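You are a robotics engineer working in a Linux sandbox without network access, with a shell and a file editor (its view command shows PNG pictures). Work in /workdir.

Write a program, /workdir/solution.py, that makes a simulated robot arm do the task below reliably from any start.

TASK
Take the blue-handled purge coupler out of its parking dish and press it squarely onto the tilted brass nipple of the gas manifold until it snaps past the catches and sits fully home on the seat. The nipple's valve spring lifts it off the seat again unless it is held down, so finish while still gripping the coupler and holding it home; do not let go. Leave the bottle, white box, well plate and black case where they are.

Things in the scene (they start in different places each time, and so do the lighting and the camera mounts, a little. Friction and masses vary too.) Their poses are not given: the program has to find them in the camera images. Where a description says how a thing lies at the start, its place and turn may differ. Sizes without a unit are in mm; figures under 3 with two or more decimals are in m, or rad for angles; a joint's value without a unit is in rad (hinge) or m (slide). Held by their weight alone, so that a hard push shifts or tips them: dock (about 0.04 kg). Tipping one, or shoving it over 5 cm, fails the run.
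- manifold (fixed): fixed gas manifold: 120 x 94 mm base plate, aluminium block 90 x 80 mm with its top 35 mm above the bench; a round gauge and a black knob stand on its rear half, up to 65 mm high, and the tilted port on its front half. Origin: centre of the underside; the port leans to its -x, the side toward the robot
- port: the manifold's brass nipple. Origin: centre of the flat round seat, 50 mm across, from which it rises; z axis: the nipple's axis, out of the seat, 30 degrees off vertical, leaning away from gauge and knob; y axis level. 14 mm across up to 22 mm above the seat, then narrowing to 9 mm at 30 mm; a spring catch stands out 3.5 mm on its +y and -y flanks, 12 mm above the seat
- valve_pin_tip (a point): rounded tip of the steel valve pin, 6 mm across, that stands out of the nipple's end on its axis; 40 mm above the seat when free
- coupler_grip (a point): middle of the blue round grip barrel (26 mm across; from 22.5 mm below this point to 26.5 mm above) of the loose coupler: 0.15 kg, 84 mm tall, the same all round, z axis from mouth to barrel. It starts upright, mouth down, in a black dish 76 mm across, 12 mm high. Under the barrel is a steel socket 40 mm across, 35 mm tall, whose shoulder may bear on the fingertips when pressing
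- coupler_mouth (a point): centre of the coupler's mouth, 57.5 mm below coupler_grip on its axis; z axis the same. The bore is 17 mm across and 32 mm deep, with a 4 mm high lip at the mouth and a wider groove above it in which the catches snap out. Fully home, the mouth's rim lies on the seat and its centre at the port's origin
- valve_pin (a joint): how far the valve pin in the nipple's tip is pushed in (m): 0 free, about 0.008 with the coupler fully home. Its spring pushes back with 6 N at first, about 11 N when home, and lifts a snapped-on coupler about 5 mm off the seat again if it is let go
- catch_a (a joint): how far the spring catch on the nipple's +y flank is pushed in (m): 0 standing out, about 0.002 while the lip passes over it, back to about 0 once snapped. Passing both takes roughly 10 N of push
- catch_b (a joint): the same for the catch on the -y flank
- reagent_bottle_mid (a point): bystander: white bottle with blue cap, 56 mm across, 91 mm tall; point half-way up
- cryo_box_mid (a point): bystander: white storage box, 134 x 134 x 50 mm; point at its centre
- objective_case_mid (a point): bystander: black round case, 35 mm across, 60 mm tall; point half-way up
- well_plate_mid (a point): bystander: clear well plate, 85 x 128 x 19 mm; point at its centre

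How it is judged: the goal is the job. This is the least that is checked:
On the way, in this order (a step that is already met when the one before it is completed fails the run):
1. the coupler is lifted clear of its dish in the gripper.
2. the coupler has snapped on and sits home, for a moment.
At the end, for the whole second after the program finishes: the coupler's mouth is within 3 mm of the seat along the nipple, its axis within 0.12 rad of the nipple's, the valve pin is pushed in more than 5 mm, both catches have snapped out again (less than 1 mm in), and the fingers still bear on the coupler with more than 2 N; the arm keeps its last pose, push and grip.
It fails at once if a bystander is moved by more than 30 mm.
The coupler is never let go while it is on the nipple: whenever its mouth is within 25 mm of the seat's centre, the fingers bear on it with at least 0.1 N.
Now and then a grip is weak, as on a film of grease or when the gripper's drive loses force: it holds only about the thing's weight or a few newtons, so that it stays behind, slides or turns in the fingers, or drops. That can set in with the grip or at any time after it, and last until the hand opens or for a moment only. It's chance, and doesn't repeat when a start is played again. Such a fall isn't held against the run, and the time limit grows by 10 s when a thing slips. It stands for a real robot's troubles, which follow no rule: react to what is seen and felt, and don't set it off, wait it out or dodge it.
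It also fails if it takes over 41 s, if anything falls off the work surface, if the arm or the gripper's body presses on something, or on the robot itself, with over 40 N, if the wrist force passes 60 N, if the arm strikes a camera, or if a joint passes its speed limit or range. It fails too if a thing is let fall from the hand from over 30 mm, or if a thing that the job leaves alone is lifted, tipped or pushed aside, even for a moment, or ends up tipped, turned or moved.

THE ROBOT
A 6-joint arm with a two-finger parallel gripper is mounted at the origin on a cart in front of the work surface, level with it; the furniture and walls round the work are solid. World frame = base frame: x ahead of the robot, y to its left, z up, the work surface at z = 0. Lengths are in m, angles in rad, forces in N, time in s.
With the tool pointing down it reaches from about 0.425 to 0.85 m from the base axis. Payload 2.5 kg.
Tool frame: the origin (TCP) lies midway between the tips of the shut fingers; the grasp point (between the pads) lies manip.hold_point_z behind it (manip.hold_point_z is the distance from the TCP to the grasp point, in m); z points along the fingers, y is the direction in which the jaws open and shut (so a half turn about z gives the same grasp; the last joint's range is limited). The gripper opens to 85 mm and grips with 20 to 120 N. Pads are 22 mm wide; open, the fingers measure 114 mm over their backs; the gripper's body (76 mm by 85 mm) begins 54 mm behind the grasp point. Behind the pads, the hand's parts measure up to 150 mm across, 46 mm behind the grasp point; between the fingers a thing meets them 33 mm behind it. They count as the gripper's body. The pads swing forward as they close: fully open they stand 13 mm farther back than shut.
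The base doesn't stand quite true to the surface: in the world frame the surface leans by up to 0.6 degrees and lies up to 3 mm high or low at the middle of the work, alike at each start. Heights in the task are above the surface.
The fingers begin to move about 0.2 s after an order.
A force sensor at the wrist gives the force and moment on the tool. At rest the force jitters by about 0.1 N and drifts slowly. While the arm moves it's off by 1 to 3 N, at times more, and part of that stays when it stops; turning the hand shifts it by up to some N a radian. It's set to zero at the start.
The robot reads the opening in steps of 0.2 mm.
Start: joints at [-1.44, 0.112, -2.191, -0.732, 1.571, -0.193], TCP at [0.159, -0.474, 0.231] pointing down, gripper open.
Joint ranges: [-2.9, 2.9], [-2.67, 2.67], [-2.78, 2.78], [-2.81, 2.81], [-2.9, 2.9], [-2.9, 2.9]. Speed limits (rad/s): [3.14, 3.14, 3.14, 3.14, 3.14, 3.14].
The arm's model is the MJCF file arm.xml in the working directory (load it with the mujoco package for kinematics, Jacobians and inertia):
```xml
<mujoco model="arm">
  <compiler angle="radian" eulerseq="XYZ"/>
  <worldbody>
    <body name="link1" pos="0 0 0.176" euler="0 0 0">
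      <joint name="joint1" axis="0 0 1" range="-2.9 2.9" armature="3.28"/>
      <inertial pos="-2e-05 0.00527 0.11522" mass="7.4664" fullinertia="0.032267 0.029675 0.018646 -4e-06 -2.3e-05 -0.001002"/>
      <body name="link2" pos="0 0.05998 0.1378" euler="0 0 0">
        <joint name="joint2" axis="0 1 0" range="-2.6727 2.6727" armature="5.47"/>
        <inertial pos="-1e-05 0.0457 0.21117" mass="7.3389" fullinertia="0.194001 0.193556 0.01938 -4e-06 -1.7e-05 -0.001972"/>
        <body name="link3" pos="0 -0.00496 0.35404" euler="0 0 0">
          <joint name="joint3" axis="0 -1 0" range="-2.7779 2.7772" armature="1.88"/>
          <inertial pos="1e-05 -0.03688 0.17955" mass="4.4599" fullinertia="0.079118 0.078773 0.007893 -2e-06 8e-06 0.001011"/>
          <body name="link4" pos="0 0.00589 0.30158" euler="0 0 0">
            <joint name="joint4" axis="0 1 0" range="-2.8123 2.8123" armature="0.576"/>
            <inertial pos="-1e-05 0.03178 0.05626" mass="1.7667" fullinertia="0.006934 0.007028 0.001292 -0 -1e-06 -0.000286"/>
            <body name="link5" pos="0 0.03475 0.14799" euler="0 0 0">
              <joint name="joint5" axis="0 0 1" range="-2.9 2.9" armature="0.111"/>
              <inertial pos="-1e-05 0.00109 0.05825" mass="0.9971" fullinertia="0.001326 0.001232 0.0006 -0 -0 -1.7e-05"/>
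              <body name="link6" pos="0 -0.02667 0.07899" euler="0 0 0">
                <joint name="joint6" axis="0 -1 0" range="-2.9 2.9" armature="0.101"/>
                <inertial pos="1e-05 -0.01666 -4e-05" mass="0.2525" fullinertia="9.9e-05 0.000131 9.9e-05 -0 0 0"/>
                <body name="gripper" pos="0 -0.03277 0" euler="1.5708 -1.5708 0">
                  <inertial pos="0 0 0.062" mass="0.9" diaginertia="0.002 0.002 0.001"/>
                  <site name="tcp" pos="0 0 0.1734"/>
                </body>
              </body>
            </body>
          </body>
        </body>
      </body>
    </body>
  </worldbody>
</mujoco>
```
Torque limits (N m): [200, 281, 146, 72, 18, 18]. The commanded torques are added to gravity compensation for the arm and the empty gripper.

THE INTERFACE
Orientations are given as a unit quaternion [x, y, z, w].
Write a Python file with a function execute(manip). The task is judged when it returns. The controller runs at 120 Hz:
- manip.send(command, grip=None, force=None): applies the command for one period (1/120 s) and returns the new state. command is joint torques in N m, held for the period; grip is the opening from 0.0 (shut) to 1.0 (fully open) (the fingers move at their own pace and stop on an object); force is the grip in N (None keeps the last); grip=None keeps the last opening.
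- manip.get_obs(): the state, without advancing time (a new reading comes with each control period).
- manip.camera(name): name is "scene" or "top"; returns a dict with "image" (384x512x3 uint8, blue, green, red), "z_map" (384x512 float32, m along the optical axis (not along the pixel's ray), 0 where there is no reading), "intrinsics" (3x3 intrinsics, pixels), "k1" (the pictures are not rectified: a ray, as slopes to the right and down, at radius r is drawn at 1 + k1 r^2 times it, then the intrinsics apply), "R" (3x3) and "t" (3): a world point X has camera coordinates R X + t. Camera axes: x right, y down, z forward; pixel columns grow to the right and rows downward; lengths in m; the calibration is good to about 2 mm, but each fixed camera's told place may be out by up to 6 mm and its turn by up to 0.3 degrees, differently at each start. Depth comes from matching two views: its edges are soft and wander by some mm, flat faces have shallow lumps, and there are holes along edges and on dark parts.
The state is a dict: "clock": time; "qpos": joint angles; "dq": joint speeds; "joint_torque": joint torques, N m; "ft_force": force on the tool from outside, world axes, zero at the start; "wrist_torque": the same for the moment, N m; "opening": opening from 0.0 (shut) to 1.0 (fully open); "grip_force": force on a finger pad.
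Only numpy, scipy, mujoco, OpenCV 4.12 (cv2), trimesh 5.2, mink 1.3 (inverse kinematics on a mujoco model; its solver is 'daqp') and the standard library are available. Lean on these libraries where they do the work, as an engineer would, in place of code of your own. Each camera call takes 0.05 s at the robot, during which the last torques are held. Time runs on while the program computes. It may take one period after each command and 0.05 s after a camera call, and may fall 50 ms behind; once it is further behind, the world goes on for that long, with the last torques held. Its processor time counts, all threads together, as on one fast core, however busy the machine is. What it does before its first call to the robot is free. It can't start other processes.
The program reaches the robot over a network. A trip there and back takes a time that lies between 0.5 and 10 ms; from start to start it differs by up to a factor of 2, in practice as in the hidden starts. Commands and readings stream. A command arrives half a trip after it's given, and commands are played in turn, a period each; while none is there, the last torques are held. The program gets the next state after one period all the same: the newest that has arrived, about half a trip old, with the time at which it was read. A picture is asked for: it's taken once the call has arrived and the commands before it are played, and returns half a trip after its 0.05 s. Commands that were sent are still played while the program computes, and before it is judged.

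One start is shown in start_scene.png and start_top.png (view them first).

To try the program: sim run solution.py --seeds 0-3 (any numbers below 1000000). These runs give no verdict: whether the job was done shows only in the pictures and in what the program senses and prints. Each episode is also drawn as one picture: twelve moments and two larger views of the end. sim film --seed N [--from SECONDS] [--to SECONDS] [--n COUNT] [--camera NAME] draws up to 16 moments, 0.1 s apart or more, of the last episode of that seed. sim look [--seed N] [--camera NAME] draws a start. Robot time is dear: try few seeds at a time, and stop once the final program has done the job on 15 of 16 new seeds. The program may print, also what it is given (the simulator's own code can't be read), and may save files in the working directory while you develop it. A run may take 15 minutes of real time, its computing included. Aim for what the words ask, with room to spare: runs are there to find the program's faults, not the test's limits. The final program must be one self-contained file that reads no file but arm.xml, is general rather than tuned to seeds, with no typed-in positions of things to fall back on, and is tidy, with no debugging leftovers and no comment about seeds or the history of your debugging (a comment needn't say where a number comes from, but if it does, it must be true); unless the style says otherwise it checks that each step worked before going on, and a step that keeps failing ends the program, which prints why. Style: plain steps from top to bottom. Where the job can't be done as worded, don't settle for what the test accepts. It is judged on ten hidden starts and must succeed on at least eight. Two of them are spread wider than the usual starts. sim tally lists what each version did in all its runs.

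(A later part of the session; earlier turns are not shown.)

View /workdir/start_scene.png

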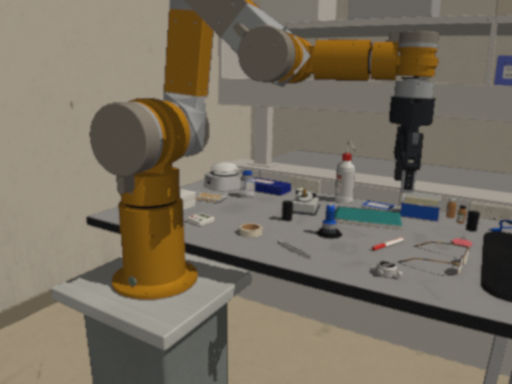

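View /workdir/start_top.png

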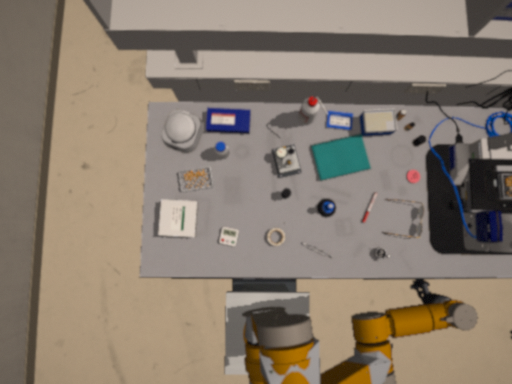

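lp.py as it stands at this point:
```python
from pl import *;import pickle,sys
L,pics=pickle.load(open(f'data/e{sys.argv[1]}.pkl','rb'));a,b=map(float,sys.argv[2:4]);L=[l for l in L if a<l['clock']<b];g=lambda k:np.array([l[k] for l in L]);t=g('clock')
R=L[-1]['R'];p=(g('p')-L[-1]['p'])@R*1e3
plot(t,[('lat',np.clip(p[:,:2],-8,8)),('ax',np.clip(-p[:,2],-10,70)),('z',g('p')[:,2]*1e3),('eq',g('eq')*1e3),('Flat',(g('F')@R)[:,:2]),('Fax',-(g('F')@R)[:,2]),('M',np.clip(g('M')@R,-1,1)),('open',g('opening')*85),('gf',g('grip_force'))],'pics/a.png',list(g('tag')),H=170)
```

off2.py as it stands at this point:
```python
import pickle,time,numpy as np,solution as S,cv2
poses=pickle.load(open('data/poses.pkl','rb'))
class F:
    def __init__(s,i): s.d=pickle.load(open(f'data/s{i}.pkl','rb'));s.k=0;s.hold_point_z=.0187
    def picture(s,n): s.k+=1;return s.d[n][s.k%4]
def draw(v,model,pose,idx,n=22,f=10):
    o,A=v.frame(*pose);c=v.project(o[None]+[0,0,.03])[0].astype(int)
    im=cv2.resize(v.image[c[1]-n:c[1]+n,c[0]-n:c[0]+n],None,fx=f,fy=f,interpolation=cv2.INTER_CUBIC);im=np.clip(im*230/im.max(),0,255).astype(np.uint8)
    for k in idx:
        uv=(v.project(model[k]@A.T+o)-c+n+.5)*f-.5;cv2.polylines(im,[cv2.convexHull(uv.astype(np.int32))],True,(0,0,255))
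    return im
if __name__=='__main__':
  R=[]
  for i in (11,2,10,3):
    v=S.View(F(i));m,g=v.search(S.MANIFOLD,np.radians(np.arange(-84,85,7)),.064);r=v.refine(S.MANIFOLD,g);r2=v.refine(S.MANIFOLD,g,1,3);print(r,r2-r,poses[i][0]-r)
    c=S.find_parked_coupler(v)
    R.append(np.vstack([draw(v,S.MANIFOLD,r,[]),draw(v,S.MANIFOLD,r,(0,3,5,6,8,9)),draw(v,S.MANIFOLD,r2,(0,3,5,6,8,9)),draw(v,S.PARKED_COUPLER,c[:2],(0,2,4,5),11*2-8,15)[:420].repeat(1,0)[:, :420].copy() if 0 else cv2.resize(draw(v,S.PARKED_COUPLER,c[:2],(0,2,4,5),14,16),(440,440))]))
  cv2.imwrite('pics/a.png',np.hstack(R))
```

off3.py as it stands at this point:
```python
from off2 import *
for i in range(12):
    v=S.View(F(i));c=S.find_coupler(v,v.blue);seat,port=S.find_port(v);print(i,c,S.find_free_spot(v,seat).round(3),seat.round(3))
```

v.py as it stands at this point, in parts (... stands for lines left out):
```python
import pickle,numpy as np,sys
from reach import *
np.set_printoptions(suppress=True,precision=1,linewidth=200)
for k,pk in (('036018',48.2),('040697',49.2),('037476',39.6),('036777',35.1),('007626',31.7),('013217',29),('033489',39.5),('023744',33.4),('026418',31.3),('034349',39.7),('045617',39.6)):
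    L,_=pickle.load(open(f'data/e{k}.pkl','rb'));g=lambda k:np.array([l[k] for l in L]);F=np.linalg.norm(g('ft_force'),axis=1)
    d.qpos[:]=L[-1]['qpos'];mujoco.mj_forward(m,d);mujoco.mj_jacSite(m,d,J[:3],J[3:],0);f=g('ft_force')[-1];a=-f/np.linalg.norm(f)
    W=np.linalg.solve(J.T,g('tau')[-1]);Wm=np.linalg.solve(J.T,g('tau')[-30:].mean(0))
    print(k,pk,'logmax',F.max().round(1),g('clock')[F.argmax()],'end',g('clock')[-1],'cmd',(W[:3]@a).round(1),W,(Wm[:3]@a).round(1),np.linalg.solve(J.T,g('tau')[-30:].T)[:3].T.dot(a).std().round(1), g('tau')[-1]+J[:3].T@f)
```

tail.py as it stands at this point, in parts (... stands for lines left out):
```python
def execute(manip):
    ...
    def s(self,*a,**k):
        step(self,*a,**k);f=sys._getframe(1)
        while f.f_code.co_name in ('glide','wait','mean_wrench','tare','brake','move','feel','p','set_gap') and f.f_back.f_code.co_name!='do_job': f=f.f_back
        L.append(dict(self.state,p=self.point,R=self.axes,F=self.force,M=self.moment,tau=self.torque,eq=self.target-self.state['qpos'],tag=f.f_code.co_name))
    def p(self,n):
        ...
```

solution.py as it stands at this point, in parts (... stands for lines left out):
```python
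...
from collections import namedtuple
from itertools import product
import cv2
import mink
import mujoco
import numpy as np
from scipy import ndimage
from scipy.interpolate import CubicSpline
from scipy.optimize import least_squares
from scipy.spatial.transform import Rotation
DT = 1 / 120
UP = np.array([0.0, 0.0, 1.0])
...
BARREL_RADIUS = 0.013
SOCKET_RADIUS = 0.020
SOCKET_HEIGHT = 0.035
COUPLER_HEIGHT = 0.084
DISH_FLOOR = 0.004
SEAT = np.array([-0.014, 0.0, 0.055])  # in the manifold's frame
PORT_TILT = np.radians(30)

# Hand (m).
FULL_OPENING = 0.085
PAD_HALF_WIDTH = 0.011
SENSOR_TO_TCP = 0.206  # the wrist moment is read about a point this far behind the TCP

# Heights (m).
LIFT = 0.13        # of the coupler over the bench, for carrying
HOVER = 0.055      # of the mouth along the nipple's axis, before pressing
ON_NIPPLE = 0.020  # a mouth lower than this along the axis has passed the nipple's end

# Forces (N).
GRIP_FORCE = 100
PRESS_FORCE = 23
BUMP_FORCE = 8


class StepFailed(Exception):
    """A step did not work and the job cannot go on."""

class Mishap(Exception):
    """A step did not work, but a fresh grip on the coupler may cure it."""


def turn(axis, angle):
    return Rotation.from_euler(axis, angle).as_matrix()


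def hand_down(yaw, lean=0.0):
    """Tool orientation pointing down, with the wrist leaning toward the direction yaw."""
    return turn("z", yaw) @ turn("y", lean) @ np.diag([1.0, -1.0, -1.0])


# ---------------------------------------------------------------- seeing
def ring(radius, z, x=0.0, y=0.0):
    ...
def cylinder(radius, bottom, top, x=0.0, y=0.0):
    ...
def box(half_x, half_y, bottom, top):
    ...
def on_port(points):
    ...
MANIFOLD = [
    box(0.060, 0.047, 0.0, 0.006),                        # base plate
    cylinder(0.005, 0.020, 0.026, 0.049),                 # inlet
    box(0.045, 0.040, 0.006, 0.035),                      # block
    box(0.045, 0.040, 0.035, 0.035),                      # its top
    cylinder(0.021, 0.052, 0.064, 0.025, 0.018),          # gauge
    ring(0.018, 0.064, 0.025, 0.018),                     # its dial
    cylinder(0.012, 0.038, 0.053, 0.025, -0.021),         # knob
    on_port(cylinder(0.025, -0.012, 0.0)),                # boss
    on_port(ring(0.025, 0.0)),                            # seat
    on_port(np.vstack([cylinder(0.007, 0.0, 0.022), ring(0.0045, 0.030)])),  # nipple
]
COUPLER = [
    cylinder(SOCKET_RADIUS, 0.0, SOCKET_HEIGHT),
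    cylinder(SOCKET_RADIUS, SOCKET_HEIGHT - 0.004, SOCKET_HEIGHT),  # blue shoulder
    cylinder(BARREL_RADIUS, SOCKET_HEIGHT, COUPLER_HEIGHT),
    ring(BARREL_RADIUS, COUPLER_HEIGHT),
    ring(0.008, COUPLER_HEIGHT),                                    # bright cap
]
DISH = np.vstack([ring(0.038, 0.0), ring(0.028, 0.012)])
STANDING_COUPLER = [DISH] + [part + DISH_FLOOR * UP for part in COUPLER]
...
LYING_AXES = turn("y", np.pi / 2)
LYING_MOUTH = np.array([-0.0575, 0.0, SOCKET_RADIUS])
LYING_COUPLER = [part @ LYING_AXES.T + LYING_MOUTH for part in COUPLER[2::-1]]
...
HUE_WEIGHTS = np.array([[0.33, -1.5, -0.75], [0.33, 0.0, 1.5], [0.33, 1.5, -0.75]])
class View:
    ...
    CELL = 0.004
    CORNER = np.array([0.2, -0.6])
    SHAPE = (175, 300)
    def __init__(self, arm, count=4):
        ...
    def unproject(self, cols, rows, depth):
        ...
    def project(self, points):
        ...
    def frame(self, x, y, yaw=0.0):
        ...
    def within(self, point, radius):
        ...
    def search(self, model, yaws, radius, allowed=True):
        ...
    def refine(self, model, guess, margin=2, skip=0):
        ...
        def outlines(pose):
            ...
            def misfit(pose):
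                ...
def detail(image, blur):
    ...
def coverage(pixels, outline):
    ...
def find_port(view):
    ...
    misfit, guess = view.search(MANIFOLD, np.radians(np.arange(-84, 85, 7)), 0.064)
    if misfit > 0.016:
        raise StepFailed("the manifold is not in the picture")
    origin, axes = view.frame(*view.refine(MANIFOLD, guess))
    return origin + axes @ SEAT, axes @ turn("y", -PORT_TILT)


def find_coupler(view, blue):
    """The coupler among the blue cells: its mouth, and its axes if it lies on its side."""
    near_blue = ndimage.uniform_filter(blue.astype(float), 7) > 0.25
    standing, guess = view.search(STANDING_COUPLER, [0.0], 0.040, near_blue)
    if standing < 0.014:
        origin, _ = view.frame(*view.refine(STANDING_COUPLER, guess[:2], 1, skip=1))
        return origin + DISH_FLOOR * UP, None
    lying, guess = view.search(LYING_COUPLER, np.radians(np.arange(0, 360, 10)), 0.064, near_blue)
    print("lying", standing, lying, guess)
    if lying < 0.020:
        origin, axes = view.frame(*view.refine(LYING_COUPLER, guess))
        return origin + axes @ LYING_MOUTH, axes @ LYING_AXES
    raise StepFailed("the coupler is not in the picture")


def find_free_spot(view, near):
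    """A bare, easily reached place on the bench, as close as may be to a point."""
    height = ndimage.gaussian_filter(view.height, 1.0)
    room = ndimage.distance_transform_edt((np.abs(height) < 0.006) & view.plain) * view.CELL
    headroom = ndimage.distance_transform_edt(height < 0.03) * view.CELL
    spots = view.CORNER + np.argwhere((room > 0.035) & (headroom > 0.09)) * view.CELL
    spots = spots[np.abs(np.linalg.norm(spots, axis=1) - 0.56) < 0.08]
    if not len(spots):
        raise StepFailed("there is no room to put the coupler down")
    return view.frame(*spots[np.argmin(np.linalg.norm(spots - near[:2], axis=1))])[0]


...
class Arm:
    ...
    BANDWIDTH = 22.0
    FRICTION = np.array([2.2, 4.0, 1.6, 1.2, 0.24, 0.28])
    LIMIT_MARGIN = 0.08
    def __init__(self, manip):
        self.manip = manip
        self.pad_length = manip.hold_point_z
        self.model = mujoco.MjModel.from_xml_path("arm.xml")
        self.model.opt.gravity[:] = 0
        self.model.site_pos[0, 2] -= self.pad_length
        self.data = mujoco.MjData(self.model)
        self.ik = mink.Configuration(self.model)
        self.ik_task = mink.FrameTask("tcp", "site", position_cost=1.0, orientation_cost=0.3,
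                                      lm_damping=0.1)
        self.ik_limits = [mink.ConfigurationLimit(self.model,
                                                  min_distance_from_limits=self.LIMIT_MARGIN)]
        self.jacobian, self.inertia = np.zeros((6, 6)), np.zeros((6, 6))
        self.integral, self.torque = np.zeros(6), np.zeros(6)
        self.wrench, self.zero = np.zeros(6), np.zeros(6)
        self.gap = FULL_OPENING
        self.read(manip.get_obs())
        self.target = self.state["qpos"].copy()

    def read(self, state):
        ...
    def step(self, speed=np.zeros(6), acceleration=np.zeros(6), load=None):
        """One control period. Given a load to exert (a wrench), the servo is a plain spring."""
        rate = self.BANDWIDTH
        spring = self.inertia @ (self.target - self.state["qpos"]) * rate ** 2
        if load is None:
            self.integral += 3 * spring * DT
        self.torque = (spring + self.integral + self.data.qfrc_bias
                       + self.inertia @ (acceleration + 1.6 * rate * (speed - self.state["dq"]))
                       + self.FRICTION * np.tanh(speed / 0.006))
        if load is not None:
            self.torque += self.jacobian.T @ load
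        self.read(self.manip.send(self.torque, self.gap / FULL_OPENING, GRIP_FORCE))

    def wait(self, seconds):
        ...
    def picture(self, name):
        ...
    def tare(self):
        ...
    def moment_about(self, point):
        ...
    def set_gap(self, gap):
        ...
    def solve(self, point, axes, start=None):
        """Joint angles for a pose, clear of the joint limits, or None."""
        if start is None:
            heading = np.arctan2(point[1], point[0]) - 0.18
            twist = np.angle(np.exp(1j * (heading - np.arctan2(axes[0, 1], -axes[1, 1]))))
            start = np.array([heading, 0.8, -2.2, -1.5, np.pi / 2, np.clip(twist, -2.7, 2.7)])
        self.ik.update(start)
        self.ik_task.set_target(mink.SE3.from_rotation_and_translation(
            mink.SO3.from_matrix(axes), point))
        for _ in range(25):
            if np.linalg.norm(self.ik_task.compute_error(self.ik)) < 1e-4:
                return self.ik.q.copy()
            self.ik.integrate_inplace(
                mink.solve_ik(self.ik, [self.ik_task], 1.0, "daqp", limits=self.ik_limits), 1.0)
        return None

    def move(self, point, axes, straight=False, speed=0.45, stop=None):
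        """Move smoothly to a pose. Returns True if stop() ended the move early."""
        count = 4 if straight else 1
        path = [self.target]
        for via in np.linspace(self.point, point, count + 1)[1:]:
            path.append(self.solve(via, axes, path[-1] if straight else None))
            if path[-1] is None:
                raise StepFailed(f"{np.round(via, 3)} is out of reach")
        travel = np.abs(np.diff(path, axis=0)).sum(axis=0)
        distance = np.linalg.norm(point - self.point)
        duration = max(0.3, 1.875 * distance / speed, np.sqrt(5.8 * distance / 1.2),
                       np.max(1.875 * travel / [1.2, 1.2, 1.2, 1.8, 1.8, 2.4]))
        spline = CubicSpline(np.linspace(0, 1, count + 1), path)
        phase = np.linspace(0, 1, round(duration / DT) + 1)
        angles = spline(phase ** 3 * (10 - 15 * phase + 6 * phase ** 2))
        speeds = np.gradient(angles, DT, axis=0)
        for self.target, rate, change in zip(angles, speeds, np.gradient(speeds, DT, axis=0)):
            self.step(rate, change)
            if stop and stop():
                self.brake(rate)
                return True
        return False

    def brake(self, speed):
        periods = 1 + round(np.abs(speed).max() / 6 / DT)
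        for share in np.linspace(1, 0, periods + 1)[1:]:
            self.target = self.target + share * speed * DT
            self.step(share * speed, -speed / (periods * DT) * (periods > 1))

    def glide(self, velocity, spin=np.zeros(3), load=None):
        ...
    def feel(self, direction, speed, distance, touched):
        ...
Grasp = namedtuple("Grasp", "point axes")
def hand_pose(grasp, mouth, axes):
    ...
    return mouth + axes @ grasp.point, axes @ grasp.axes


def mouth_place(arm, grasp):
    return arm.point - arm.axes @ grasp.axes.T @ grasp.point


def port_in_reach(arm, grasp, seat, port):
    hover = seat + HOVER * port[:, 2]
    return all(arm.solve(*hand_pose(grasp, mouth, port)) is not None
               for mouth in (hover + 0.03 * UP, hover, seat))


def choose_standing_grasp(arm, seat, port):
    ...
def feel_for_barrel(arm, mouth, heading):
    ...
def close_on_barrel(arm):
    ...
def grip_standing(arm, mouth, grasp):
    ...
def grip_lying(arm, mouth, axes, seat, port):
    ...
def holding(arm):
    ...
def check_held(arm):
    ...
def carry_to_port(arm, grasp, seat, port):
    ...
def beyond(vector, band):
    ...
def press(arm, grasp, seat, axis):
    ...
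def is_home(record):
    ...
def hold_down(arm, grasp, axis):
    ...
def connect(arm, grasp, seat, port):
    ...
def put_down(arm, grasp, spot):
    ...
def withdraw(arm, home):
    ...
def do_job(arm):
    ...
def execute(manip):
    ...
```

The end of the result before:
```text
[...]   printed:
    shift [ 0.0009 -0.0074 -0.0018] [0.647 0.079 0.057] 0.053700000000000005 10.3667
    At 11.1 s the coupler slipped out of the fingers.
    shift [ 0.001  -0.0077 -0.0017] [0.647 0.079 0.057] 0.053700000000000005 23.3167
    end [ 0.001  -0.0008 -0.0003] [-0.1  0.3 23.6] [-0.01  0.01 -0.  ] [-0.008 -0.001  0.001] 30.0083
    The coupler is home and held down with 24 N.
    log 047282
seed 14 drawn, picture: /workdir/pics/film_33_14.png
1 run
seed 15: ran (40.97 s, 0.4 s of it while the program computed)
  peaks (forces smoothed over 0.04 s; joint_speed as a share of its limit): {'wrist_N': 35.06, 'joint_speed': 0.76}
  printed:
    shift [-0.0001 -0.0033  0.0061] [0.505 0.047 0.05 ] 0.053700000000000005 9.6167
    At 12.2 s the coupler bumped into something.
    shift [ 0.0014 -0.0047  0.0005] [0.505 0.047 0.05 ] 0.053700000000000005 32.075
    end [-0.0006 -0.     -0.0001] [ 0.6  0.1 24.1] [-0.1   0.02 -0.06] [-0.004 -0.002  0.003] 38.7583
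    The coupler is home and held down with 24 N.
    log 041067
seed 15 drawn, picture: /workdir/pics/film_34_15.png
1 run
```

```bash
cd /workdir; python3 lp.py 047838 10 15; cp pics/a.png pics/b.png; python3 lp.py 010662 19 31;  sim film --seed 13 --from 11.9 --to 14.5 --n 6 --camera scene
```

View /workdir/pics/film_32_12.png

View /workdir/pics/a.png

View /workdir/pics/film_32_13.png

```text
picture: /workdir/pics/part_1_13.png
```

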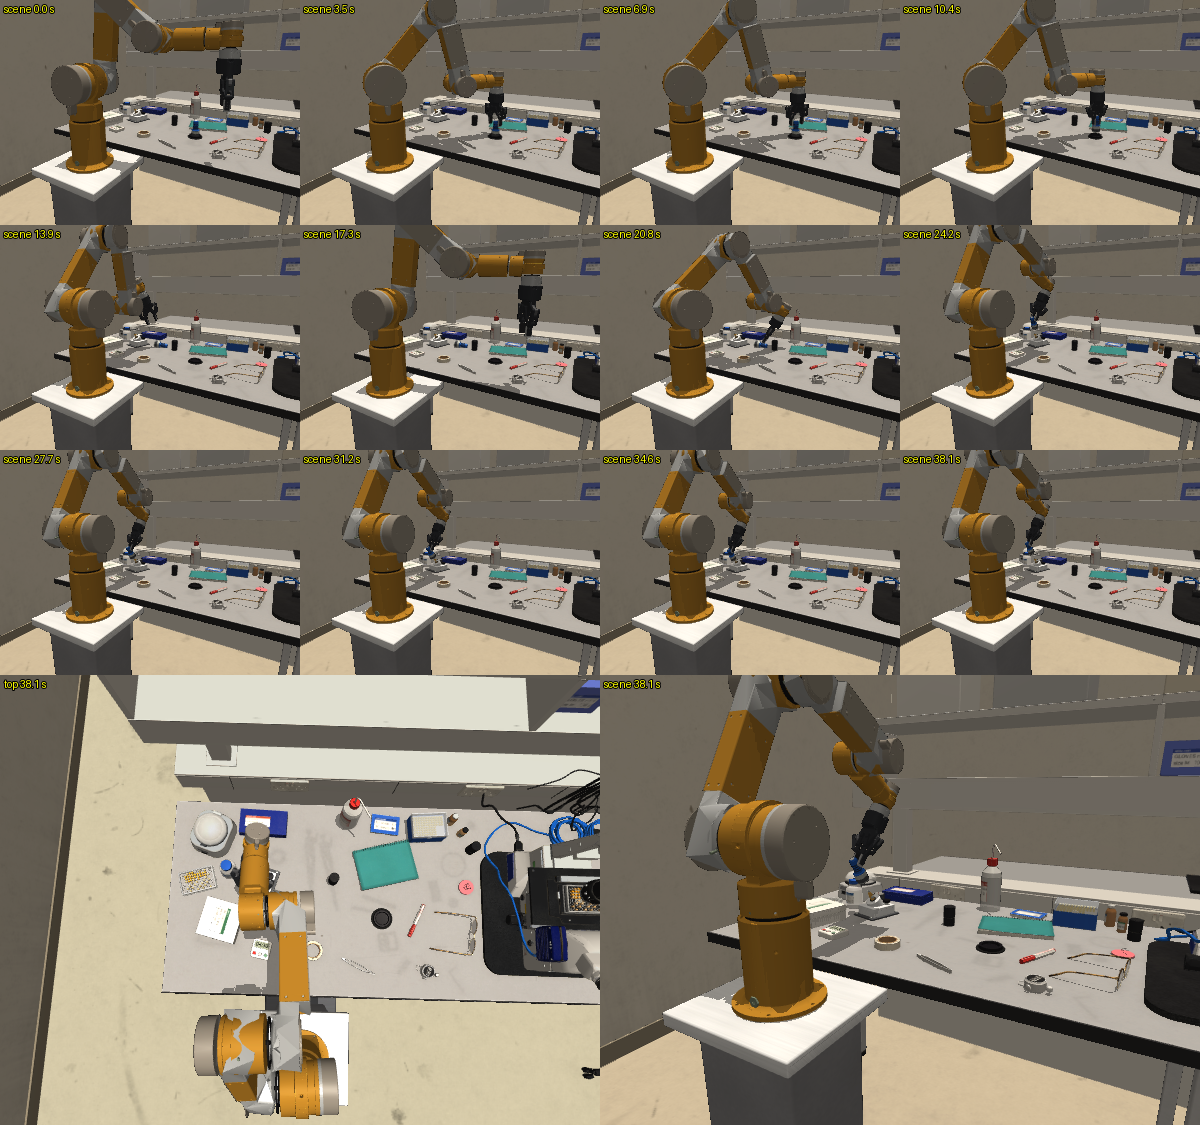

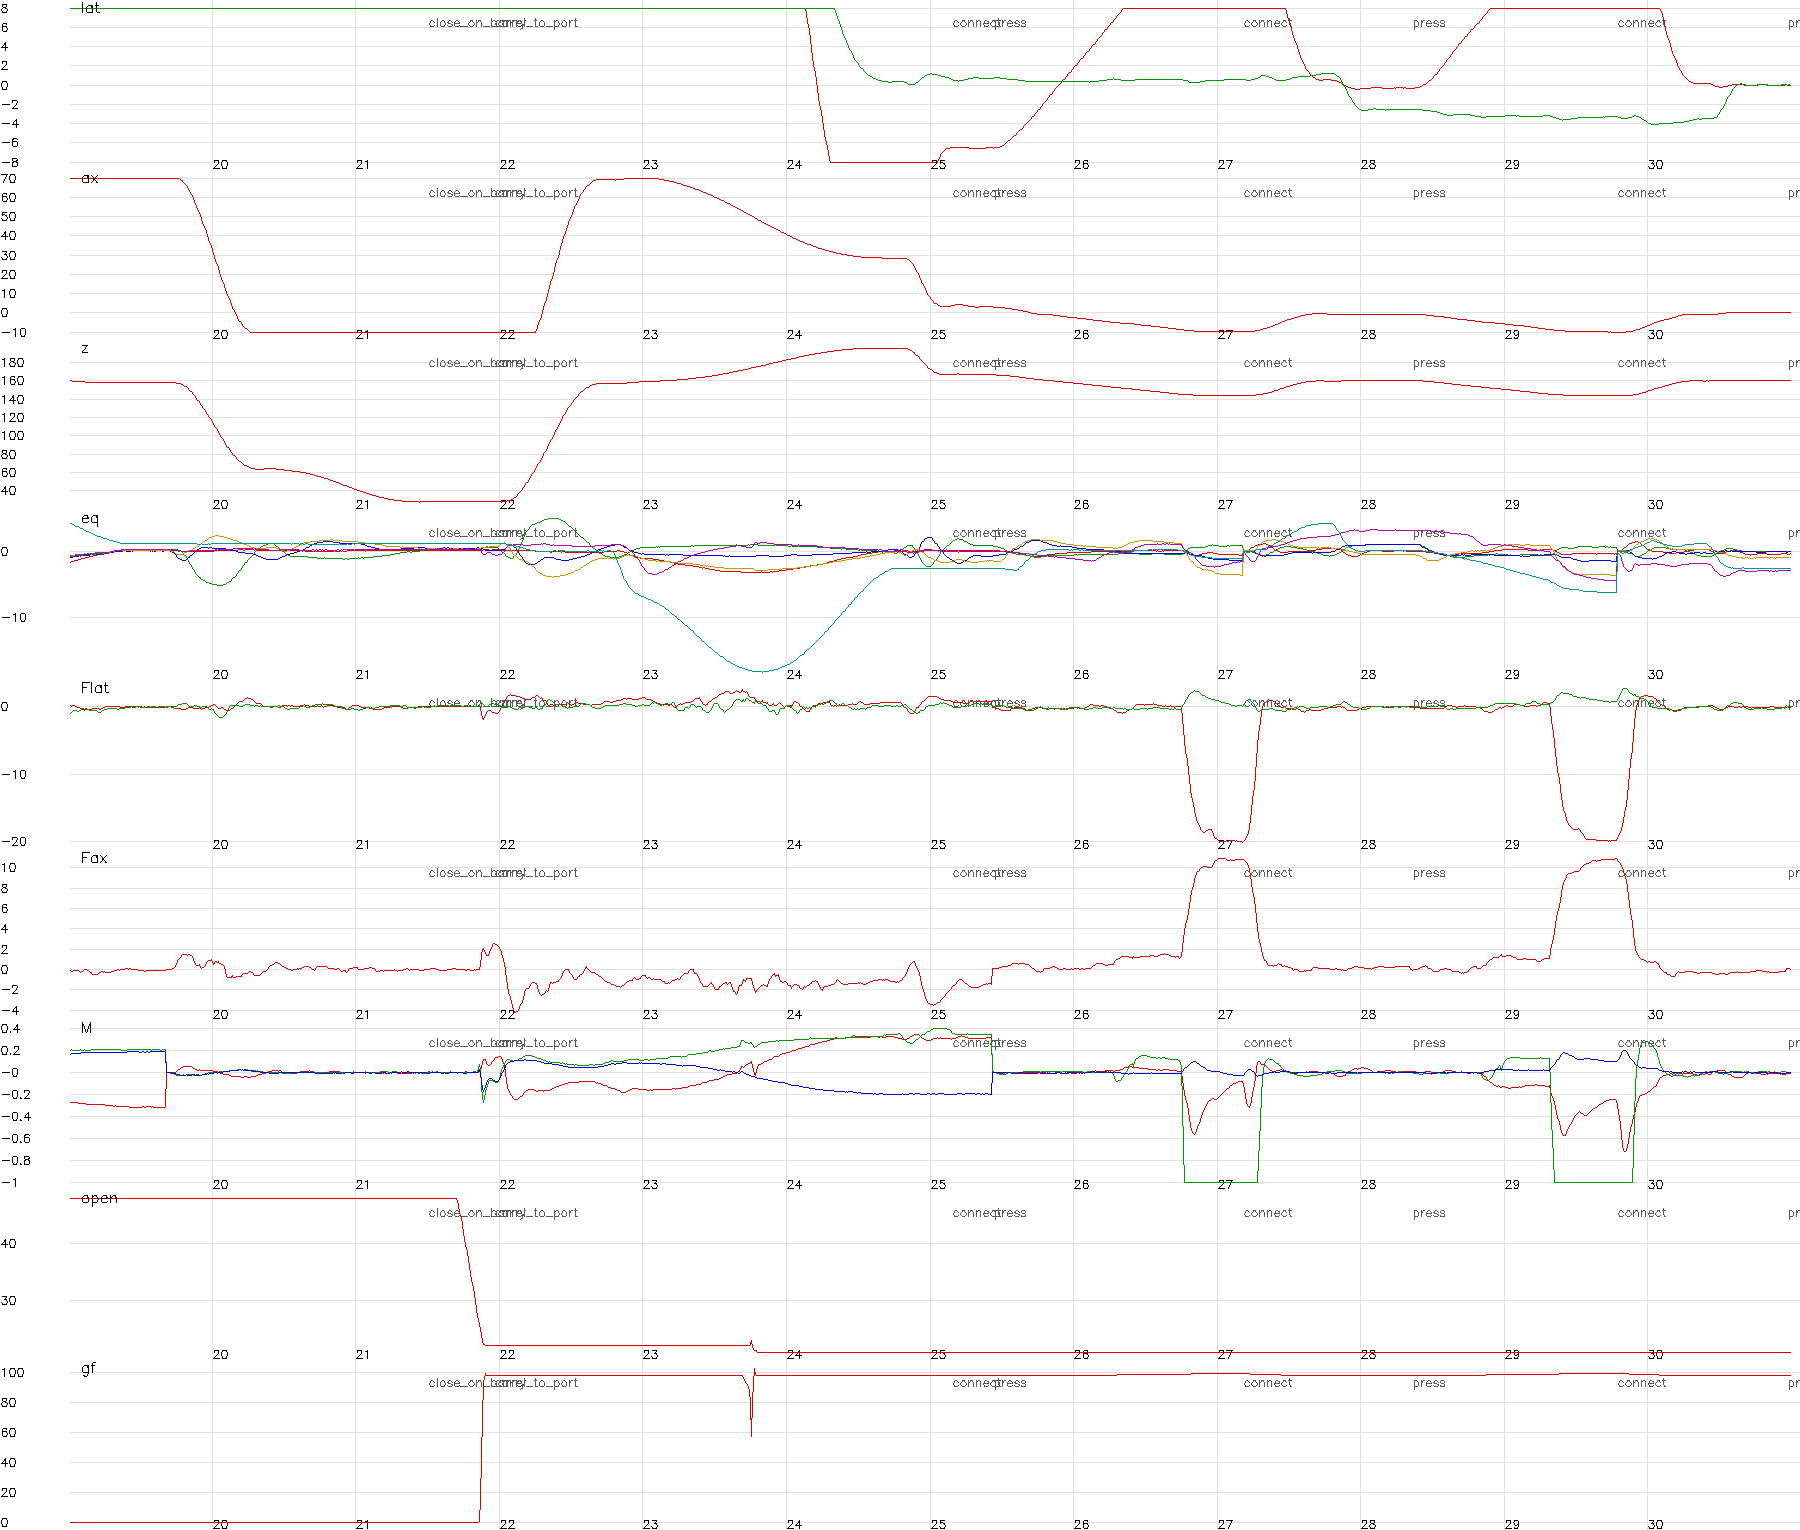

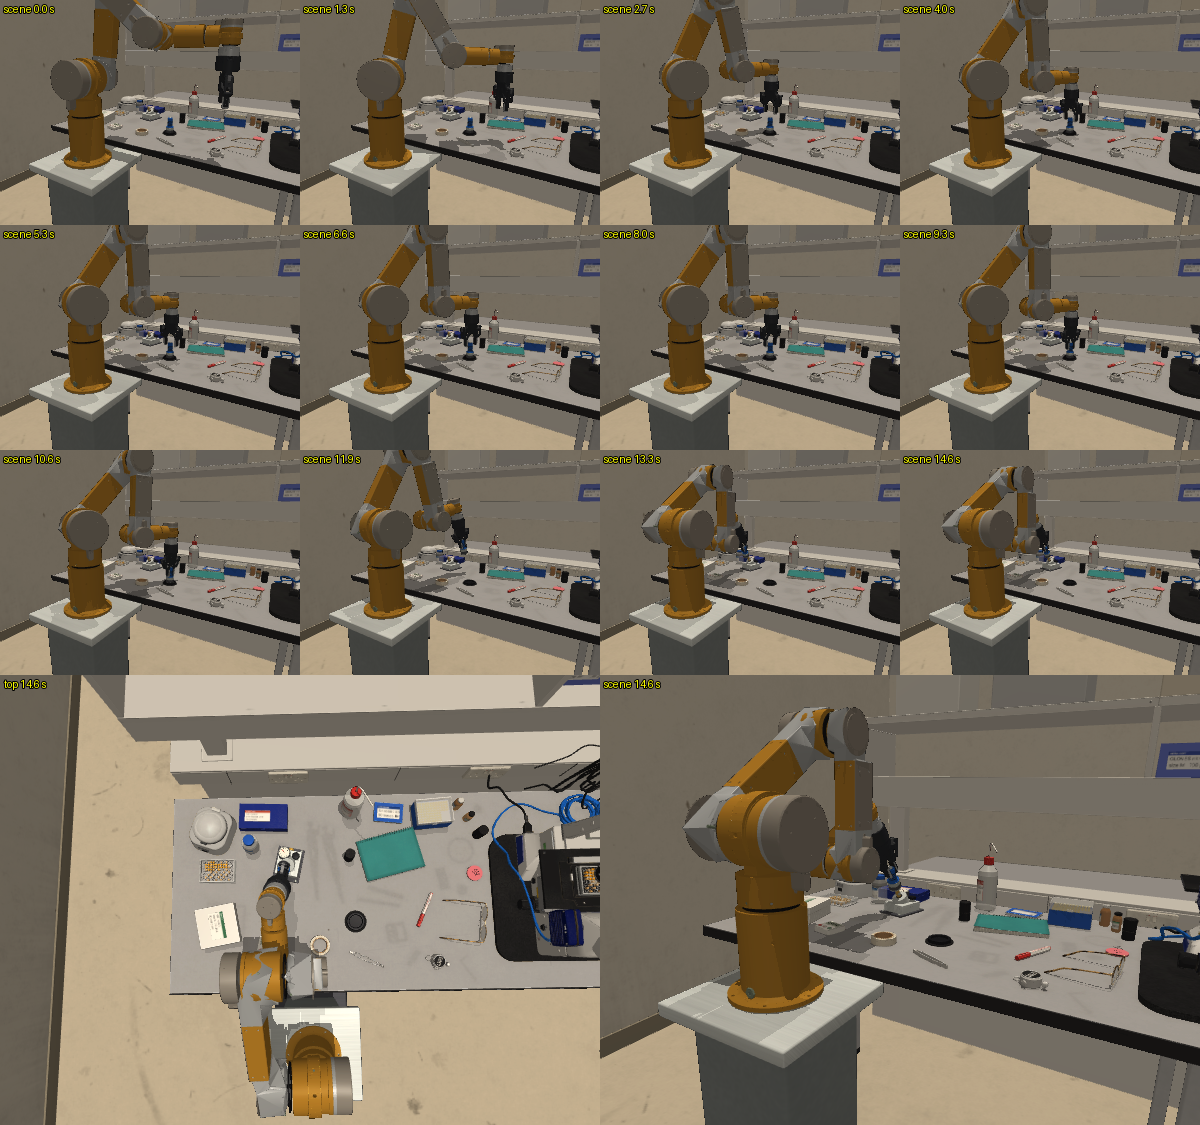

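```bash
cd /workdir; cat > v.py <<'E'
import pickle,numpy as np,glob,itertools
for f in sorted(glob.glob('data/e*.pkl')):
    L,_=pickle.load(open(f,'rb'))
    if not isinstance(_,list): continue
    for tag,G in itertools.groupby(L,lambda l:l['tag']):
        G=list(G)
        if tag in('carry_to_port','hold_down'):
            o=np.array([l['opening'] for l in G])*85;gf=np.array([l['grip_force'] for l in G]);F=np.array([l['F'] for l in G])
            print(f,tag,G[0]['clock'],'open %.1f %.1f..%.1f %.1f'%(o[0],o.min(),o.max(),o[-1]),'gf %.0f %.0f..%.0f'%(gf[0],gf.min(),gf.max()),'F %.1f end %.1f'%(np.linalg.norm(F[40:],axis=1).max(),np.linalg.norm(F[-1])))
E
python3 v.py
```

```text
data/e007626.pkl carry_to_port 10.25 open 23.8 23.8..23.8 23.8 gf 98 98..98 F 3.8 end 1.9
data/e010662.pkl carry_to_port 10.1583 open 23.8 0.0..28.9 0.0 gf 98 0..98 F 4.5 end 2.2
data/e010662.pkl carry_to_port 21.9667 open 22.2 21.0..23.1 21.0 gf 98 57..103 F 3.8 end 2.0
data/e013217.pkl carry_to_port 10.4417 open 24.0 23.8..24.0 23.8 gf 98 98..98 F 3.9 end 2.3
data/e023744.pkl carry_to_port 10.05 open 24.0 24.0..24.0 24.0 gf 98 98..98 F 3.1 end 1.7
data/e026418.pkl carry_to_port 11.0667 open 24.0 23.8..24.0 23.8 gf 99 99..100 F 3.7 end 2.3
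data/e033489.pkl carry_to_port 9.6917 open 24.0 24.0..24.0 24.0 gf 98 98..99 F 3.7 end 1.7
data/e036018.pkl carry_to_port 10.0917 open 24.0 0.0..28.9 0.0 gf 98 0..100 F 2.7 end 1.0
data/e036018.pkl carry_to_port 21.7417 open 22.4 22.4..22.4 22.4 gf 99 98..99 F 2.9 end 1.6
data/e036777.pkl carry_to_port 9.8083 open 24.0 23.8..24.0 23.8 gf 98 98..99 F 4.0 end 2.4
data/e037476.pkl carry_to_port 9.8917 open 24.0 24.0..24.0 24.0 gf 98 98..99 F 3.9 end 1.8
data/e040697.pkl carry_to_port 10.2167 open 24.0 14.3..28.9 14.3 gf 98 0..99 F 3.5 end 0.6
data/e040697.pkl carry_to_port 20.2333 open 22.4 22.4..22.4 22.4 gf 98 98..98 F 5.1 end 2.1
data/e041067.pkl carry_to_port 9.625 open 24.0 20.6..28.9 20.6 gf 98 0..103 F 19.0 end 17.8
data/e041067.pkl carry_to_port 32.0833 open 24.0 24.0..24.0 24.0 gf 97 97..98 F 3.5 end 1.9
data/e041067.pkl hold_down 38.7667 open 24.0 24.0..24.0 24.0 gf 101 101..101 F 23.8 end 23.8
data/e047282.pkl carry_to_port 10.375 open 23.8 0.2..28.9 0.2 gf 98 0..98 F 2.2 end 1.6
data/e047282.pkl carry_to_port 23.325 open 24.0 23.8..24.0 24.0 gf 98 98..99 F 3.5 end 1.6
data/e047282.pkl hold_down 30.0167 open 24.0 24.0..24.0 24.0 gf 102 102..102 F 23.8 end 23.7
data/e047838.pkl carry_to_port 10.4833 open 23.8 23.8..28.9 23.8 gf 98 0..99 F 7.1 end 7.1
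```

```bash
cd /workdir; python3 - <<'E'
s=open('solution.py').read()
s=s.replace("PRESS_FORCE = 23","PRESS_FORCE = 21")
s=s.replace('''HOVER = 0.055      # of the mouth along the nipple's axis, before pressing
ON_NIPPLE = 0.020  # a mouth lower than this along the axis has passed the nipple's end
''','''STRADDLE = 0.078   # of the grasp point over the mouth while feeling for the barrel
LOW_HOVER = 0.055  # of the mouth along the nipple's axis: clear of the valve pin
HIGH_HOVER = 0.085  # the same, even if the coupler has slid down in the fingers
''')
s=s.replace("[1.2, 1.2, 1.2, 1.8, 1.8, 2.4]","[1.6, 1.3, 1.3, 1.8, 1.8, 2.4]").replace("straight=False, speed=0.45","straight=False, speed=0.7")
a=s.index("def find_coupler");b=s.index("def find_free_spot")
s=s[:a]+'''def find_coupler(view, blue):
    """The coupler among the blue cells, as seen: its mouth, and its axes if it has fallen over."""
    near_blue = ndimage.uniform_filter(blue.astype(float), 7) > 0.2
    if not near_blue.any():
        raise StepFailed("the coupler's blue barrel is not in the picture")
    misfit, guess = view.search(STANDING_COUPLER, [0.0], 0.040, near_blue)
    if misfit < 0.020 and view.height[view.within(guess, 0.012)].max() > 0.068:
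        origin, _ = view.frame(*view.refine(STANDING_COUPLER, guess[:2], margin=1, skip=1))
        return origin + DISH_FLOOR * UP, None
    misfit, guess = view.search(LYING_COUPLER, np.radians(np.arange(0, 360, 10)), 0.064, near_blue)
    if misfit > 0.020:
        raise StepFailed("nothing blue has the coupler's shape")
    origin, axes = view.frame(*view.refine(LYING_COUPLER, guess))
    for side in (-0.036, 0.036):
        if view.height[view.within(origin + side * axes[:, 1], 0.008)].mean() > 0.025:
            raise StepFailed("there is no room for the fingers beside the fallen coupler")
    return origin + axes @ LYING_MOUTH, axes @ LYING_AXES


'''+s[b:]
s=s.replace('''    def brake(self''','''    def rise(self, height):
        """Move straight up by a height, or by as much of it as the joints allow."""
        for share in (1.0, 0.5, 0.25):
            if self.solve(self.point + share * height * UP, self.axes, self.target) is not None:
                self.move(self.point + share * height * UP, self.axes, straight=True)
                return

    def brake(self''')
s=s.replace('''        self.integral, self.torque = np.zeros(6), np.zeros(6)
''','''        self.integral = np.zeros(6)
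''').replace('''        self.torque = (spring + self.integral + self.data.qfrc_bias
                       + self.inertia @ (acceleration + 1.6 * rate * (speed - self.state["dq"]))
                       + self.FRICTION * np.tanh(speed / 0.006))''','''        torque = (spring + self.integral + self.data.qfrc_bias
                  + self.inertia @ (acceleration + 1.6 * rate * (speed - self.state["dq"]))
                  + self.FRICTION * np.tanh(speed / 0.006))''').replace("self.torque","torque")
s=s.replace('''        if load is None:
            self.integral += 3 * spring * DT
        torque''','''        torque''').replace('''        if load is not None:
            torque +=''','''        if load is None:
            self.integral += 3 * spring * DT
        else:
            torque +=''')
a=s.index("def port_in_reach")
s=s[:a]+'''def port_in_reach(arm, grasp, seat, port, height=LOW_HOVER):
    hover = seat + height * port[:, 2]
    return all(arm.solve(*hand_pose(grasp, mouth, port)) is not None
               for mouth in (hover + 0.03 * UP, hover, seat))


def holding(arm):
    return arm.opening > BARREL_RADIUS and arm.gap == 0


def check_held(arm):
    if not holding(arm):
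        raise Mishap("the coupler slipped out of the fingers")


def choose_standing_grasp(arm, seat, port):
    """Fingertips on the shoulder: in line, or leaning if the arm cannot fold that far."""
    for yaw, lean in np.radians([(90, 0), (0, 30), (0, 45)]):
        height = SOCKET_HEIGHT + arm.pad_length * np.cos(lean) + PAD_HALF_WIDTH * np.sin(lean)
        grasp = Grasp(height * UP, hand_down(yaw, lean))
        if port_in_reach(arm, grasp, seat, port):
            return grasp
    raise StepFailed("the port is out of reach")


def straddle(arm, mouth, axes):
    """Bring the open fingers down on both sides of the standing coupler's barrel."""
    arm.gap = 0.062
    arm.move(mouth + (STRADDLE + 0.05) * UP, axes)
    arm.tare()
    if arm.move(mouth + STRADDLE * UP, axes, straight=True, speed=0.15,
                stop=lambda: arm.force[2] > 5):
        raise Mishap("a finger came down on something")


def feel_for_barrel(arm, mouth):
    """Touch the standing coupler's barrel from two sides. Returns its true place on the bench."""
    straddle(arm, mouth, hand_down(bearing(mouth)))
    for yaw in bearing(mouth) + np.array([0, np.pi / 2]):
        axes = hand_down(yaw)
        arm.move(mouth + STRADDLE * UP, axes)
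        across, jaw = axes[:, 0], axes[:, 1]
        touch = arm.feel(jaw, 0.025, 0.036, lambda: arm.moment @ across > 0.035)
        if touch is None:
            raise Mishap("the fingers did not meet the coupler's barrel")
        mouth = mouth + jaw * (jaw @ (touch - mouth) - arm.opening / 2 + BARREL_RADIUS)
        arm.move(mouth + STRADDLE * UP, axes)
    return mouth


def close_on_barrel(arm):
    arm.set_gap(0.0)
    if abs(arm.opening - 2 * BARREL_RADIUS) > 0.005:
        arm.set_gap(0.05)
        raise Mishap("the fingers did not close on the barrel")


def grip_at_shoulder(arm, mouth, grasp):
    """Lower the straddling fingers onto the shoulder and close. Returns where the mouth is."""
    point, axes = hand_pose(grasp, mouth, turn("z", bearing(mouth)))
    arm.move(mouth + STRADDLE * UP, axes)
    arm.set_gap(0.032)
    arm.move(point + 0.012 * UP, axes, straight=True)
    touch = arm.feel(-UP, 0.015, 0.028, lambda: arm.force[2] > 2.5)
    if touch is None:
        raise Mishap("the fingertips did not meet the coupler's shoulder")
    close_on_barrel(arm)
    return np.r_[mouth[:2], touch[2] - grasp.point[2]]


def grip_fallen(arm, mouth, axes, seat, port):
    """Grip the barrel of a coupler on its side, with a grasp that also reaches the port."""
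    for lean, roll, flip in product(np.radians([60, 75, 90]), np.radians([0, 40, -40]), (0, np.pi)):
        tool = hand_down(np.pi, lean) @ turn("z", flip)
        on_bench = Grasp(0.060 * UP - 0.005 * tool[:, 2], tool)
        grasp = Grasp(*hand_pose(on_bench, np.zeros(3), turn("z", np.pi + roll)))
        point, hand = hand_pose(on_bench, mouth, axes)
        if (all(arm.solve(point + rise * UP, hand) is not None for rise in (0.0, LIFT))
                and port_in_reach(arm, grasp, seat, port)):
            break
    else:
        raise StepFailed("the fallen coupler is out of reach")
    arm.gap = 0.048
    arm.move(point + LIFT * UP, hand)
    arm.tare()
    for rise, speed in ((0.035, 0.25), (0.0, 0.06)):
        if arm.move(point + rise * UP, hand, straight=True, speed=speed,
                    stop=lambda: np.linalg.norm(arm.force) > 5):
            raise Mishap("the hand met something beside the fallen coupler")
    close_on_barrel(arm)
    return grasp


def carry_to_port(arm, grasp, seat, port):
    """Lift the coupler and bring it over the nipple, watching for a slip or a bump."""
    opening = arm.opening

    def slipped():
        return abs(arm.opening - opening) > 0.0009 or arm.state["grip_force"] < 0.5 * GRIP_FORCE

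    height = HIGH_HOVER if port_in_reach(arm, grasp, seat, port, HIGH_HOVER) else LOW_HOVER
    hover = seat + height * port[:, 2]
    if arm.move(arm.point + LIFT * UP, arm.axes, straight=True, stop=slipped):
        raise Mishap("the grip gave way in the lift")
    for mouth in (hover + 0.03 * UP, hover):
        if arm.move(*hand_pose(grasp, mouth, port), speed=0.45,
                    stop=lambda: slipped() or np.linalg.norm(arm.force) > BUMP_FORCE):
            raise Mishap("the coupler slipped or bumped into something on the way")


def beyond(vector, band):
    """The part of a vector that lies outside a dead band."""
    return vector * max(0.0, 1 - band / (np.linalg.norm(vector) + 1e-9))


def on_nipple(heights, resistances):
    """Whether the mouth is past the nipple's end: low down, or well past its first contact."""
    return heights[-1] < 0.020 or heights[resistances > 2].max(initial=0) > heights[-1] + 0.014


def press(arm, grasp, seat, axis):
    """Push along the nipple until the coupler stops, giving way sideways and squaring up.

    Returns for each period the mouth's height, the resistance and the moment about the mouth."""
    periods = round(9 / DT)
    heights, resistances, moments = np.zeros(periods), np.zeros(periods), np.zeros((periods, 3))
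    push, time_stopped, turned = 0.0, 0.0, np.zeros(3)
    for now in range(1, periods + 1):
        mouth = mouth_place(arm, grasp)
        height, resistance = axis @ (mouth - seat), axis @ arm.force
        moment = arm.moment_about(mouth)
        moment -= axis * (axis @ moment)
        heights[now - 1], resistances[now - 1], moments[now - 1] = height, resistance, moment
        guided = on_nipple(heights[:now], resistances[:now])

        if resistances[:now][-40:].min() > 0.8 * PRESS_FORCE and np.ptp(heights[:now][-40:]) < 0.0003:
            time_stopped += DT
            square = np.linalg.norm(moments[:now][-12:].mean(axis=0)) < 0.12
            if square or not guided or time_stopped > 1.5:
                break

        push += (np.clip(resistance, 0, PRESS_FORCE) - push) * DT / 0.1
        top_speed = min(0.1 * now * DT, np.interp(height, [0.004, 0.008, 0.04, 0.05],
                                                  [0.01, 0.02, 0.02, 0.03]))
        advance = np.clip((PRESS_FORCE - resistance) / 700, -top_speed, top_speed)
        velocity = beyond(arm.force - resistance * axis, 0.5) / 400 - advance * axis
        spin = np.zeros(3)
        if guided and resistance > 8 and np.linalg.norm(turned) < 0.25:
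            spin = np.clip(0.3 * beyond(moment, 0.06), -0.12, 0.12)
        turned += spin * DT
        lever = arm.point - mouth
        load = push * np.r_[-axis, np.cross(lever, axis)] if np.linalg.norm(arm.force) > 1 else None
        arm.glide(velocity + np.cross(spin, lever), spin, load)
        check_held(arm)
        if height < -0.015:
            break
    return heights[:now], resistances[:now], moments[:now]


def is_home(heights, resistances):
    """Home is a firm stop on the nipple that comes at the end of the valve spring's stroke."""
    spring = resistances[(heights > heights[-1] + 0.003) & (heights < heights[-1] + 0.006)]
    return (resistances[-1] > 0.8 * PRESS_FORCE and on_nipple(heights, resistances)
            and len(spring) > 0 and 4 < np.median(spring) < 15)


def connect(arm, grasp, seat, port):
    """Press the coupler home. If its rim lands on the nipple's end, back off and aim anew."""
    axis = port[:, 2]
    arm.tare()
    for _ in range(3):
        heights, resistances, moments = press(arm, grasp, seat, axis)
        if is_home(heights, resistances):
            return
        contact = np.cross(axis, moments[-30:].mean(axis=0)) / PRESS_FORCE
        off_axis = np.linalg.norm(contact)
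        print(f"The coupler stopped {heights[-1] * 1000:.0f} mm up, "
              f"touching {off_axis * 1000:.0f} mm off its axis.")

        arm.target = arm.state["qpos"].copy()
        caught = arm.move(arm.point + max(LOW_HOVER - heights[-1], 0.02) * axis, arm.axes,
                          straight=True, speed=0.06, stop=lambda: axis @ arm.force < -BUMP_FORCE)
        check_held(arm)
        if caught:  # the catches hold it, so the stop was the seat
            seat = seat + heights[-1] * axis
        elif off_axis > 0.006 and not on_nipple(heights, resistances):
            arm.move(arm.point + contact * (1 - 0.003 / off_axis), arm.axes)
            arm.tare()
        else:
            break
    if caught:
        raise StepFailed("the coupler is caught on the nipple but will not go home")
    raise Mishap("the coupler would not go onto the nipple")


def hold_down(arm, grasp, seat, axis):
    """Leave nothing in the torques but the push, which the arm keeps when the program ends."""
    for _ in range(3):
        start = mouth_place(arm, grasp)
        load = PRESS_FORCE * np.r_[-axis, np.cross(arm.point - start, axis)]
        for _ in range(round(0.7 / DT)):
            arm.integral *= 0.9
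            arm.target = arm.target + 0.1 * (arm.state["qpos"] - arm.target)
            arm.step(load=load)
        check_held(arm)
        lifted = axis @ (mouth_place(arm, grasp) - start)
        if axis @ arm.force > 0.7 * PRESS_FORCE and lifted < 0.001:
            return
        press(arm, grasp, seat, axis)
    raise StepFailed("the coupler does not stay pressed onto the seat")


def put_down(arm, grasp, spot):
    """Stand the coupler on the bench, however far it has slid in the fingers."""
    for swing in np.radians([0, 45, -45, 90, -90, 180]):
        upright = turn("z", bearing(spot) + swing)
        if all(arm.solve(*hand_pose(grasp, spot + rise * UP, upright)) is not None
               for rise in (0.0, LIFT)):
            break
    else:
        raise StepFailed("the coupler cannot be put down with this grasp")
    arm.rise(max(0.02, spot[2] + LIFT - mouth_place(arm, grasp)[2]))
    for rise in (LIFT, 0.05):
        arm.move(*hand_pose(grasp, spot + rise * UP, upright), speed=0.45,
                 stop=lambda: not holding(arm))
        if not holding(arm):
            return
    if arm.feel(-UP, 0.035, 0.062, lambda: arm.force[2] > 4 or not holding(arm)) is None:
        raise StepFailed("the coupler did not meet the bench")


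def withdraw(arm, home):
    """Open the hand and take the arm out of the top camera's view of the bench."""
    arm.set_gap(0.05)
    arm.rise(max(0.02, 0.17 - arm.point[2]))
    arm.move(*home)
    arm.wait(0.15)


def do_job(arm):
    home = arm.point, arm.axes

    # Find the port, the coupler, and the other blue things that could later be taken for it.
    first_view = View(arm)
    seat, port = find_port(first_view)
    mouth, fallen = find_coupler(first_view, first_view.blue)
    other_blue = ndimage.binary_dilation(first_view.blue & ~first_view.within(mouth, 0.045),
                                         iterations=2)
    camera_error, calibrated = np.zeros(3), False

    for _ in range(3):
        try:
            # Grip the coupler. Feeling for it the first time shows how far the camera is out.
            if fallen is not None:
                grasp = grip_fallen(arm, mouth + camera_error, fallen, seat + camera_error, port)
            elif calibrated:
                grasp = choose_standing_grasp(arm, seat + camera_error, port)
                straddle(arm, mouth + camera_error, turn("z", bearing(mouth)) @ grasp.axes)
                grip_at_shoulder(arm, mouth + camera_error, grasp)
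            else:
                felt = feel_for_barrel(arm, mouth)
                grasp = choose_standing_grasp(arm, seat + felt - mouth, port)
                camera_error, calibrated = grip_at_shoulder(arm, felt, grasp) - mouth, True

            # Carry it over, press it home and keep it there.
            carry_to_port(arm, grasp, seat + camera_error, port)
            connect(arm, grasp, seat + camera_error, port)
            hold_down(arm, grasp, seat + camera_error, port[:, 2])
            height = port[:, 2] @ (mouth_place(arm, grasp) - seat - camera_error)
            print(f"The coupler is home, {height * 1000:+.1f} mm from the expected height, "
                  f"and held down with {port[:, 2] @ arm.force:.0f} N.")
            return
        except Mishap as mishap:
            print(f"At {arm.state['clock']:.1f} s {mishap}.")

        # Free the hand and look for the coupler again.
        arm.wait(0.3)
        if holding(arm):
            put_down(arm, grasp, find_free_spot(first_view, arm.point) + camera_error)
        withdraw(arm, home)
        view = View(arm)
        mouth, fallen = find_coupler(view, view.blue & ~other_blue)
    raise StepFailed("three tries went wrong")


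def execute(manip):
    try:
        do_job(Arm(manip))
    except StepFailed as failure:
        print(f"Giving up: {failure}.")
'''
s=s.replace('''def hand_down(''','''def bearing(point):
    """Direction of a point from the robot's base."""
    return np.arctan2(point[1], point[0])


def hand_down(''',1).replace("heading = np.arctan2(point[1], point[0]) - 0.18","heading = bearing(point) - 0.18")
s=s.replace('''LIFT = 0.13        # of the coupler over the bench, for carrying
STRADDLE = 0.078   # of the grasp point over the mouth while feeling for the barrel
LOW_HOVER = 0.055  #''','''LIFT = 0.13         # of the coupler over the bench, for carrying
STRADDLE = 0.078    # of the grasp point over the mouth while feeling for the barrel
LOW_HOVER = 0.055   #''')
open('solution.py','w').write(s)
E
sed -i 's/tau=self.torque,//' tail.py
cat > off3.py <<'E'
from off2 import *
import glob
class G:
    def __init__(s,sh): s.it=iter(sh)
    def picture(s,n): return next(s.it)
srcs=[(i,F(i)) for i in range(12)]
for k in ('010662','047838','047282','041067','036018','040697'):
    sh=pickle.load(open(f'data/e{k}.pkl','rb'))[1];srcs+=[(k,G(sh[i:i+4])) for i in range(0,len(sh),4)]
last=None
for k,f in srcs:
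    v=S.View(f);blue=v.blue&~ob if k==last else v.blue
    c,fl=S.find_coupler(v,blue)
    if k!=last: ob=S.ndimage.binary_dilation(v.blue&~v.within(c,.045),iterations=2)
    last=k;nb=S.ndimage.uniform_filter(blue.astype(float),7);w=v.within(c,.012 if fl is None else .08)
    print(k,c.round(3),fl is not None,nb[w].max().round(2),v.height[w].max().round(3))
E
python3 off3.py; python3 -m pyflakes solution.py 2>&1 | head -3
(cat solution.py inj_drop.py tail.py; echo "T0=1.5;DUR=.25") > dev.py; sim run dev.py --seeds 12,13; (cat solution.py inj_drop.py tail.py; echo "T0=0.55;DUR=.06") > dev.py; sim run dev.py --seeds 15
```

```text
0 [ 0.501 -0.077  0.004] False 0.57 0.092
1 [ 0.469 -0.28  -0.001] False 0.57 0.09
2 [ 0.49  -0.169  0.002] False 0.59 0.092
3 [ 0.487 -0.181  0.002] False 0.57 0.091
4 [ 0.467 -0.301 -0.005] False 0.63 0.088
5 [ 0.498 -0.279 -0.006] False 0.65 0.091
6 [ 0.509 -0.198  0.002] False 0.45 0.095
7 [ 0.499 -0.245  0.003] False 0.67 0.091
8 [ 0.418 -0.276 -0.001] False 0.71 0.092
9 [ 0.433 -0.198  0.002] False 0.69 0.09
10 [ 0.395 -0.249 -0.   ] False 0.53 0.09
11 [ 0.469 -0.242 -0.002] False 0.67 0.092
010662 [ 0.478 -0.268 -0.004] False 0.61 0.093
010662 [0.606 0.043 0.017] True 0.8 0.046
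047838 [ 0.444 -0.154  0.004] False 0.59 0.092
047282 [ 0.409 -0.284  0.002] False 0.63 0.089
047282 [ 0.411 -0.286  0.002] False 0.63 0.089
041067 [ 0.417 -0.294 -0.005] False 0.55 0.092
041067 [0.555 0.164 0.   ] False 0.57 0.086
036018 [ 0.487 -0.181  0.002] False 0.61 0.09
036018 [ 0.655 -0.053  0.019] True 0.73 0.054
040697 [ 0.433 -0.198  0.002] False 0.65 0.091
040697 [ 0.463 -0.068  0.019] True 0.78 0.059
seed 12: stopped at 41.00 s: out of time (41.0 s, 0.33 s of it while the program computed)
  peaks (forces smoothed over 0.04 s; joint_speed as a share of its limit): {'wrist_N': 11.67, 'joint_speed': 0.76}
  printed:
    At 11.8 s the coupler slipped or bumped into something on the way.
    At 21.9 s the coupler slipped or bumped into something on the way.
    log 010662
seed 13: ran (30.2 s, 0.37 s of it while the program computed)
  peaks (forces smoothed over 0.04 s; joint_speed as a share of its limit): {'wrist_N': 45.94, 'joint_speed': 0.76}
  printed:
    At 11.9 s the coupler slipped or bumped into something on the way.
    The coupler is home, +0.9 mm from the expected height, and held down with 21 N.
    log 047838
seed 12 drawn, picture: /workdir/pics/film_36_12.png
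seed 13 drawn, picture: /workdir/pics/film_36_13.png
2 run
seed 15: ran (30.15 s, 0.32 s of it while the program computed)
  peaks (forces smoothed over 0.04 s; joint_speed as a share of its limit): {'wrist_N': 33.78, 'joint_speed': 0.76}
  printed:
    At 10.3 s the grip gave way in the lift.
    The coupler is home, -0.0 mm from the expected height, and held down with 22 N.
    log 041067
seed 15 drawn, picture: /workdir/pics/film_37_15.png
1 run
```

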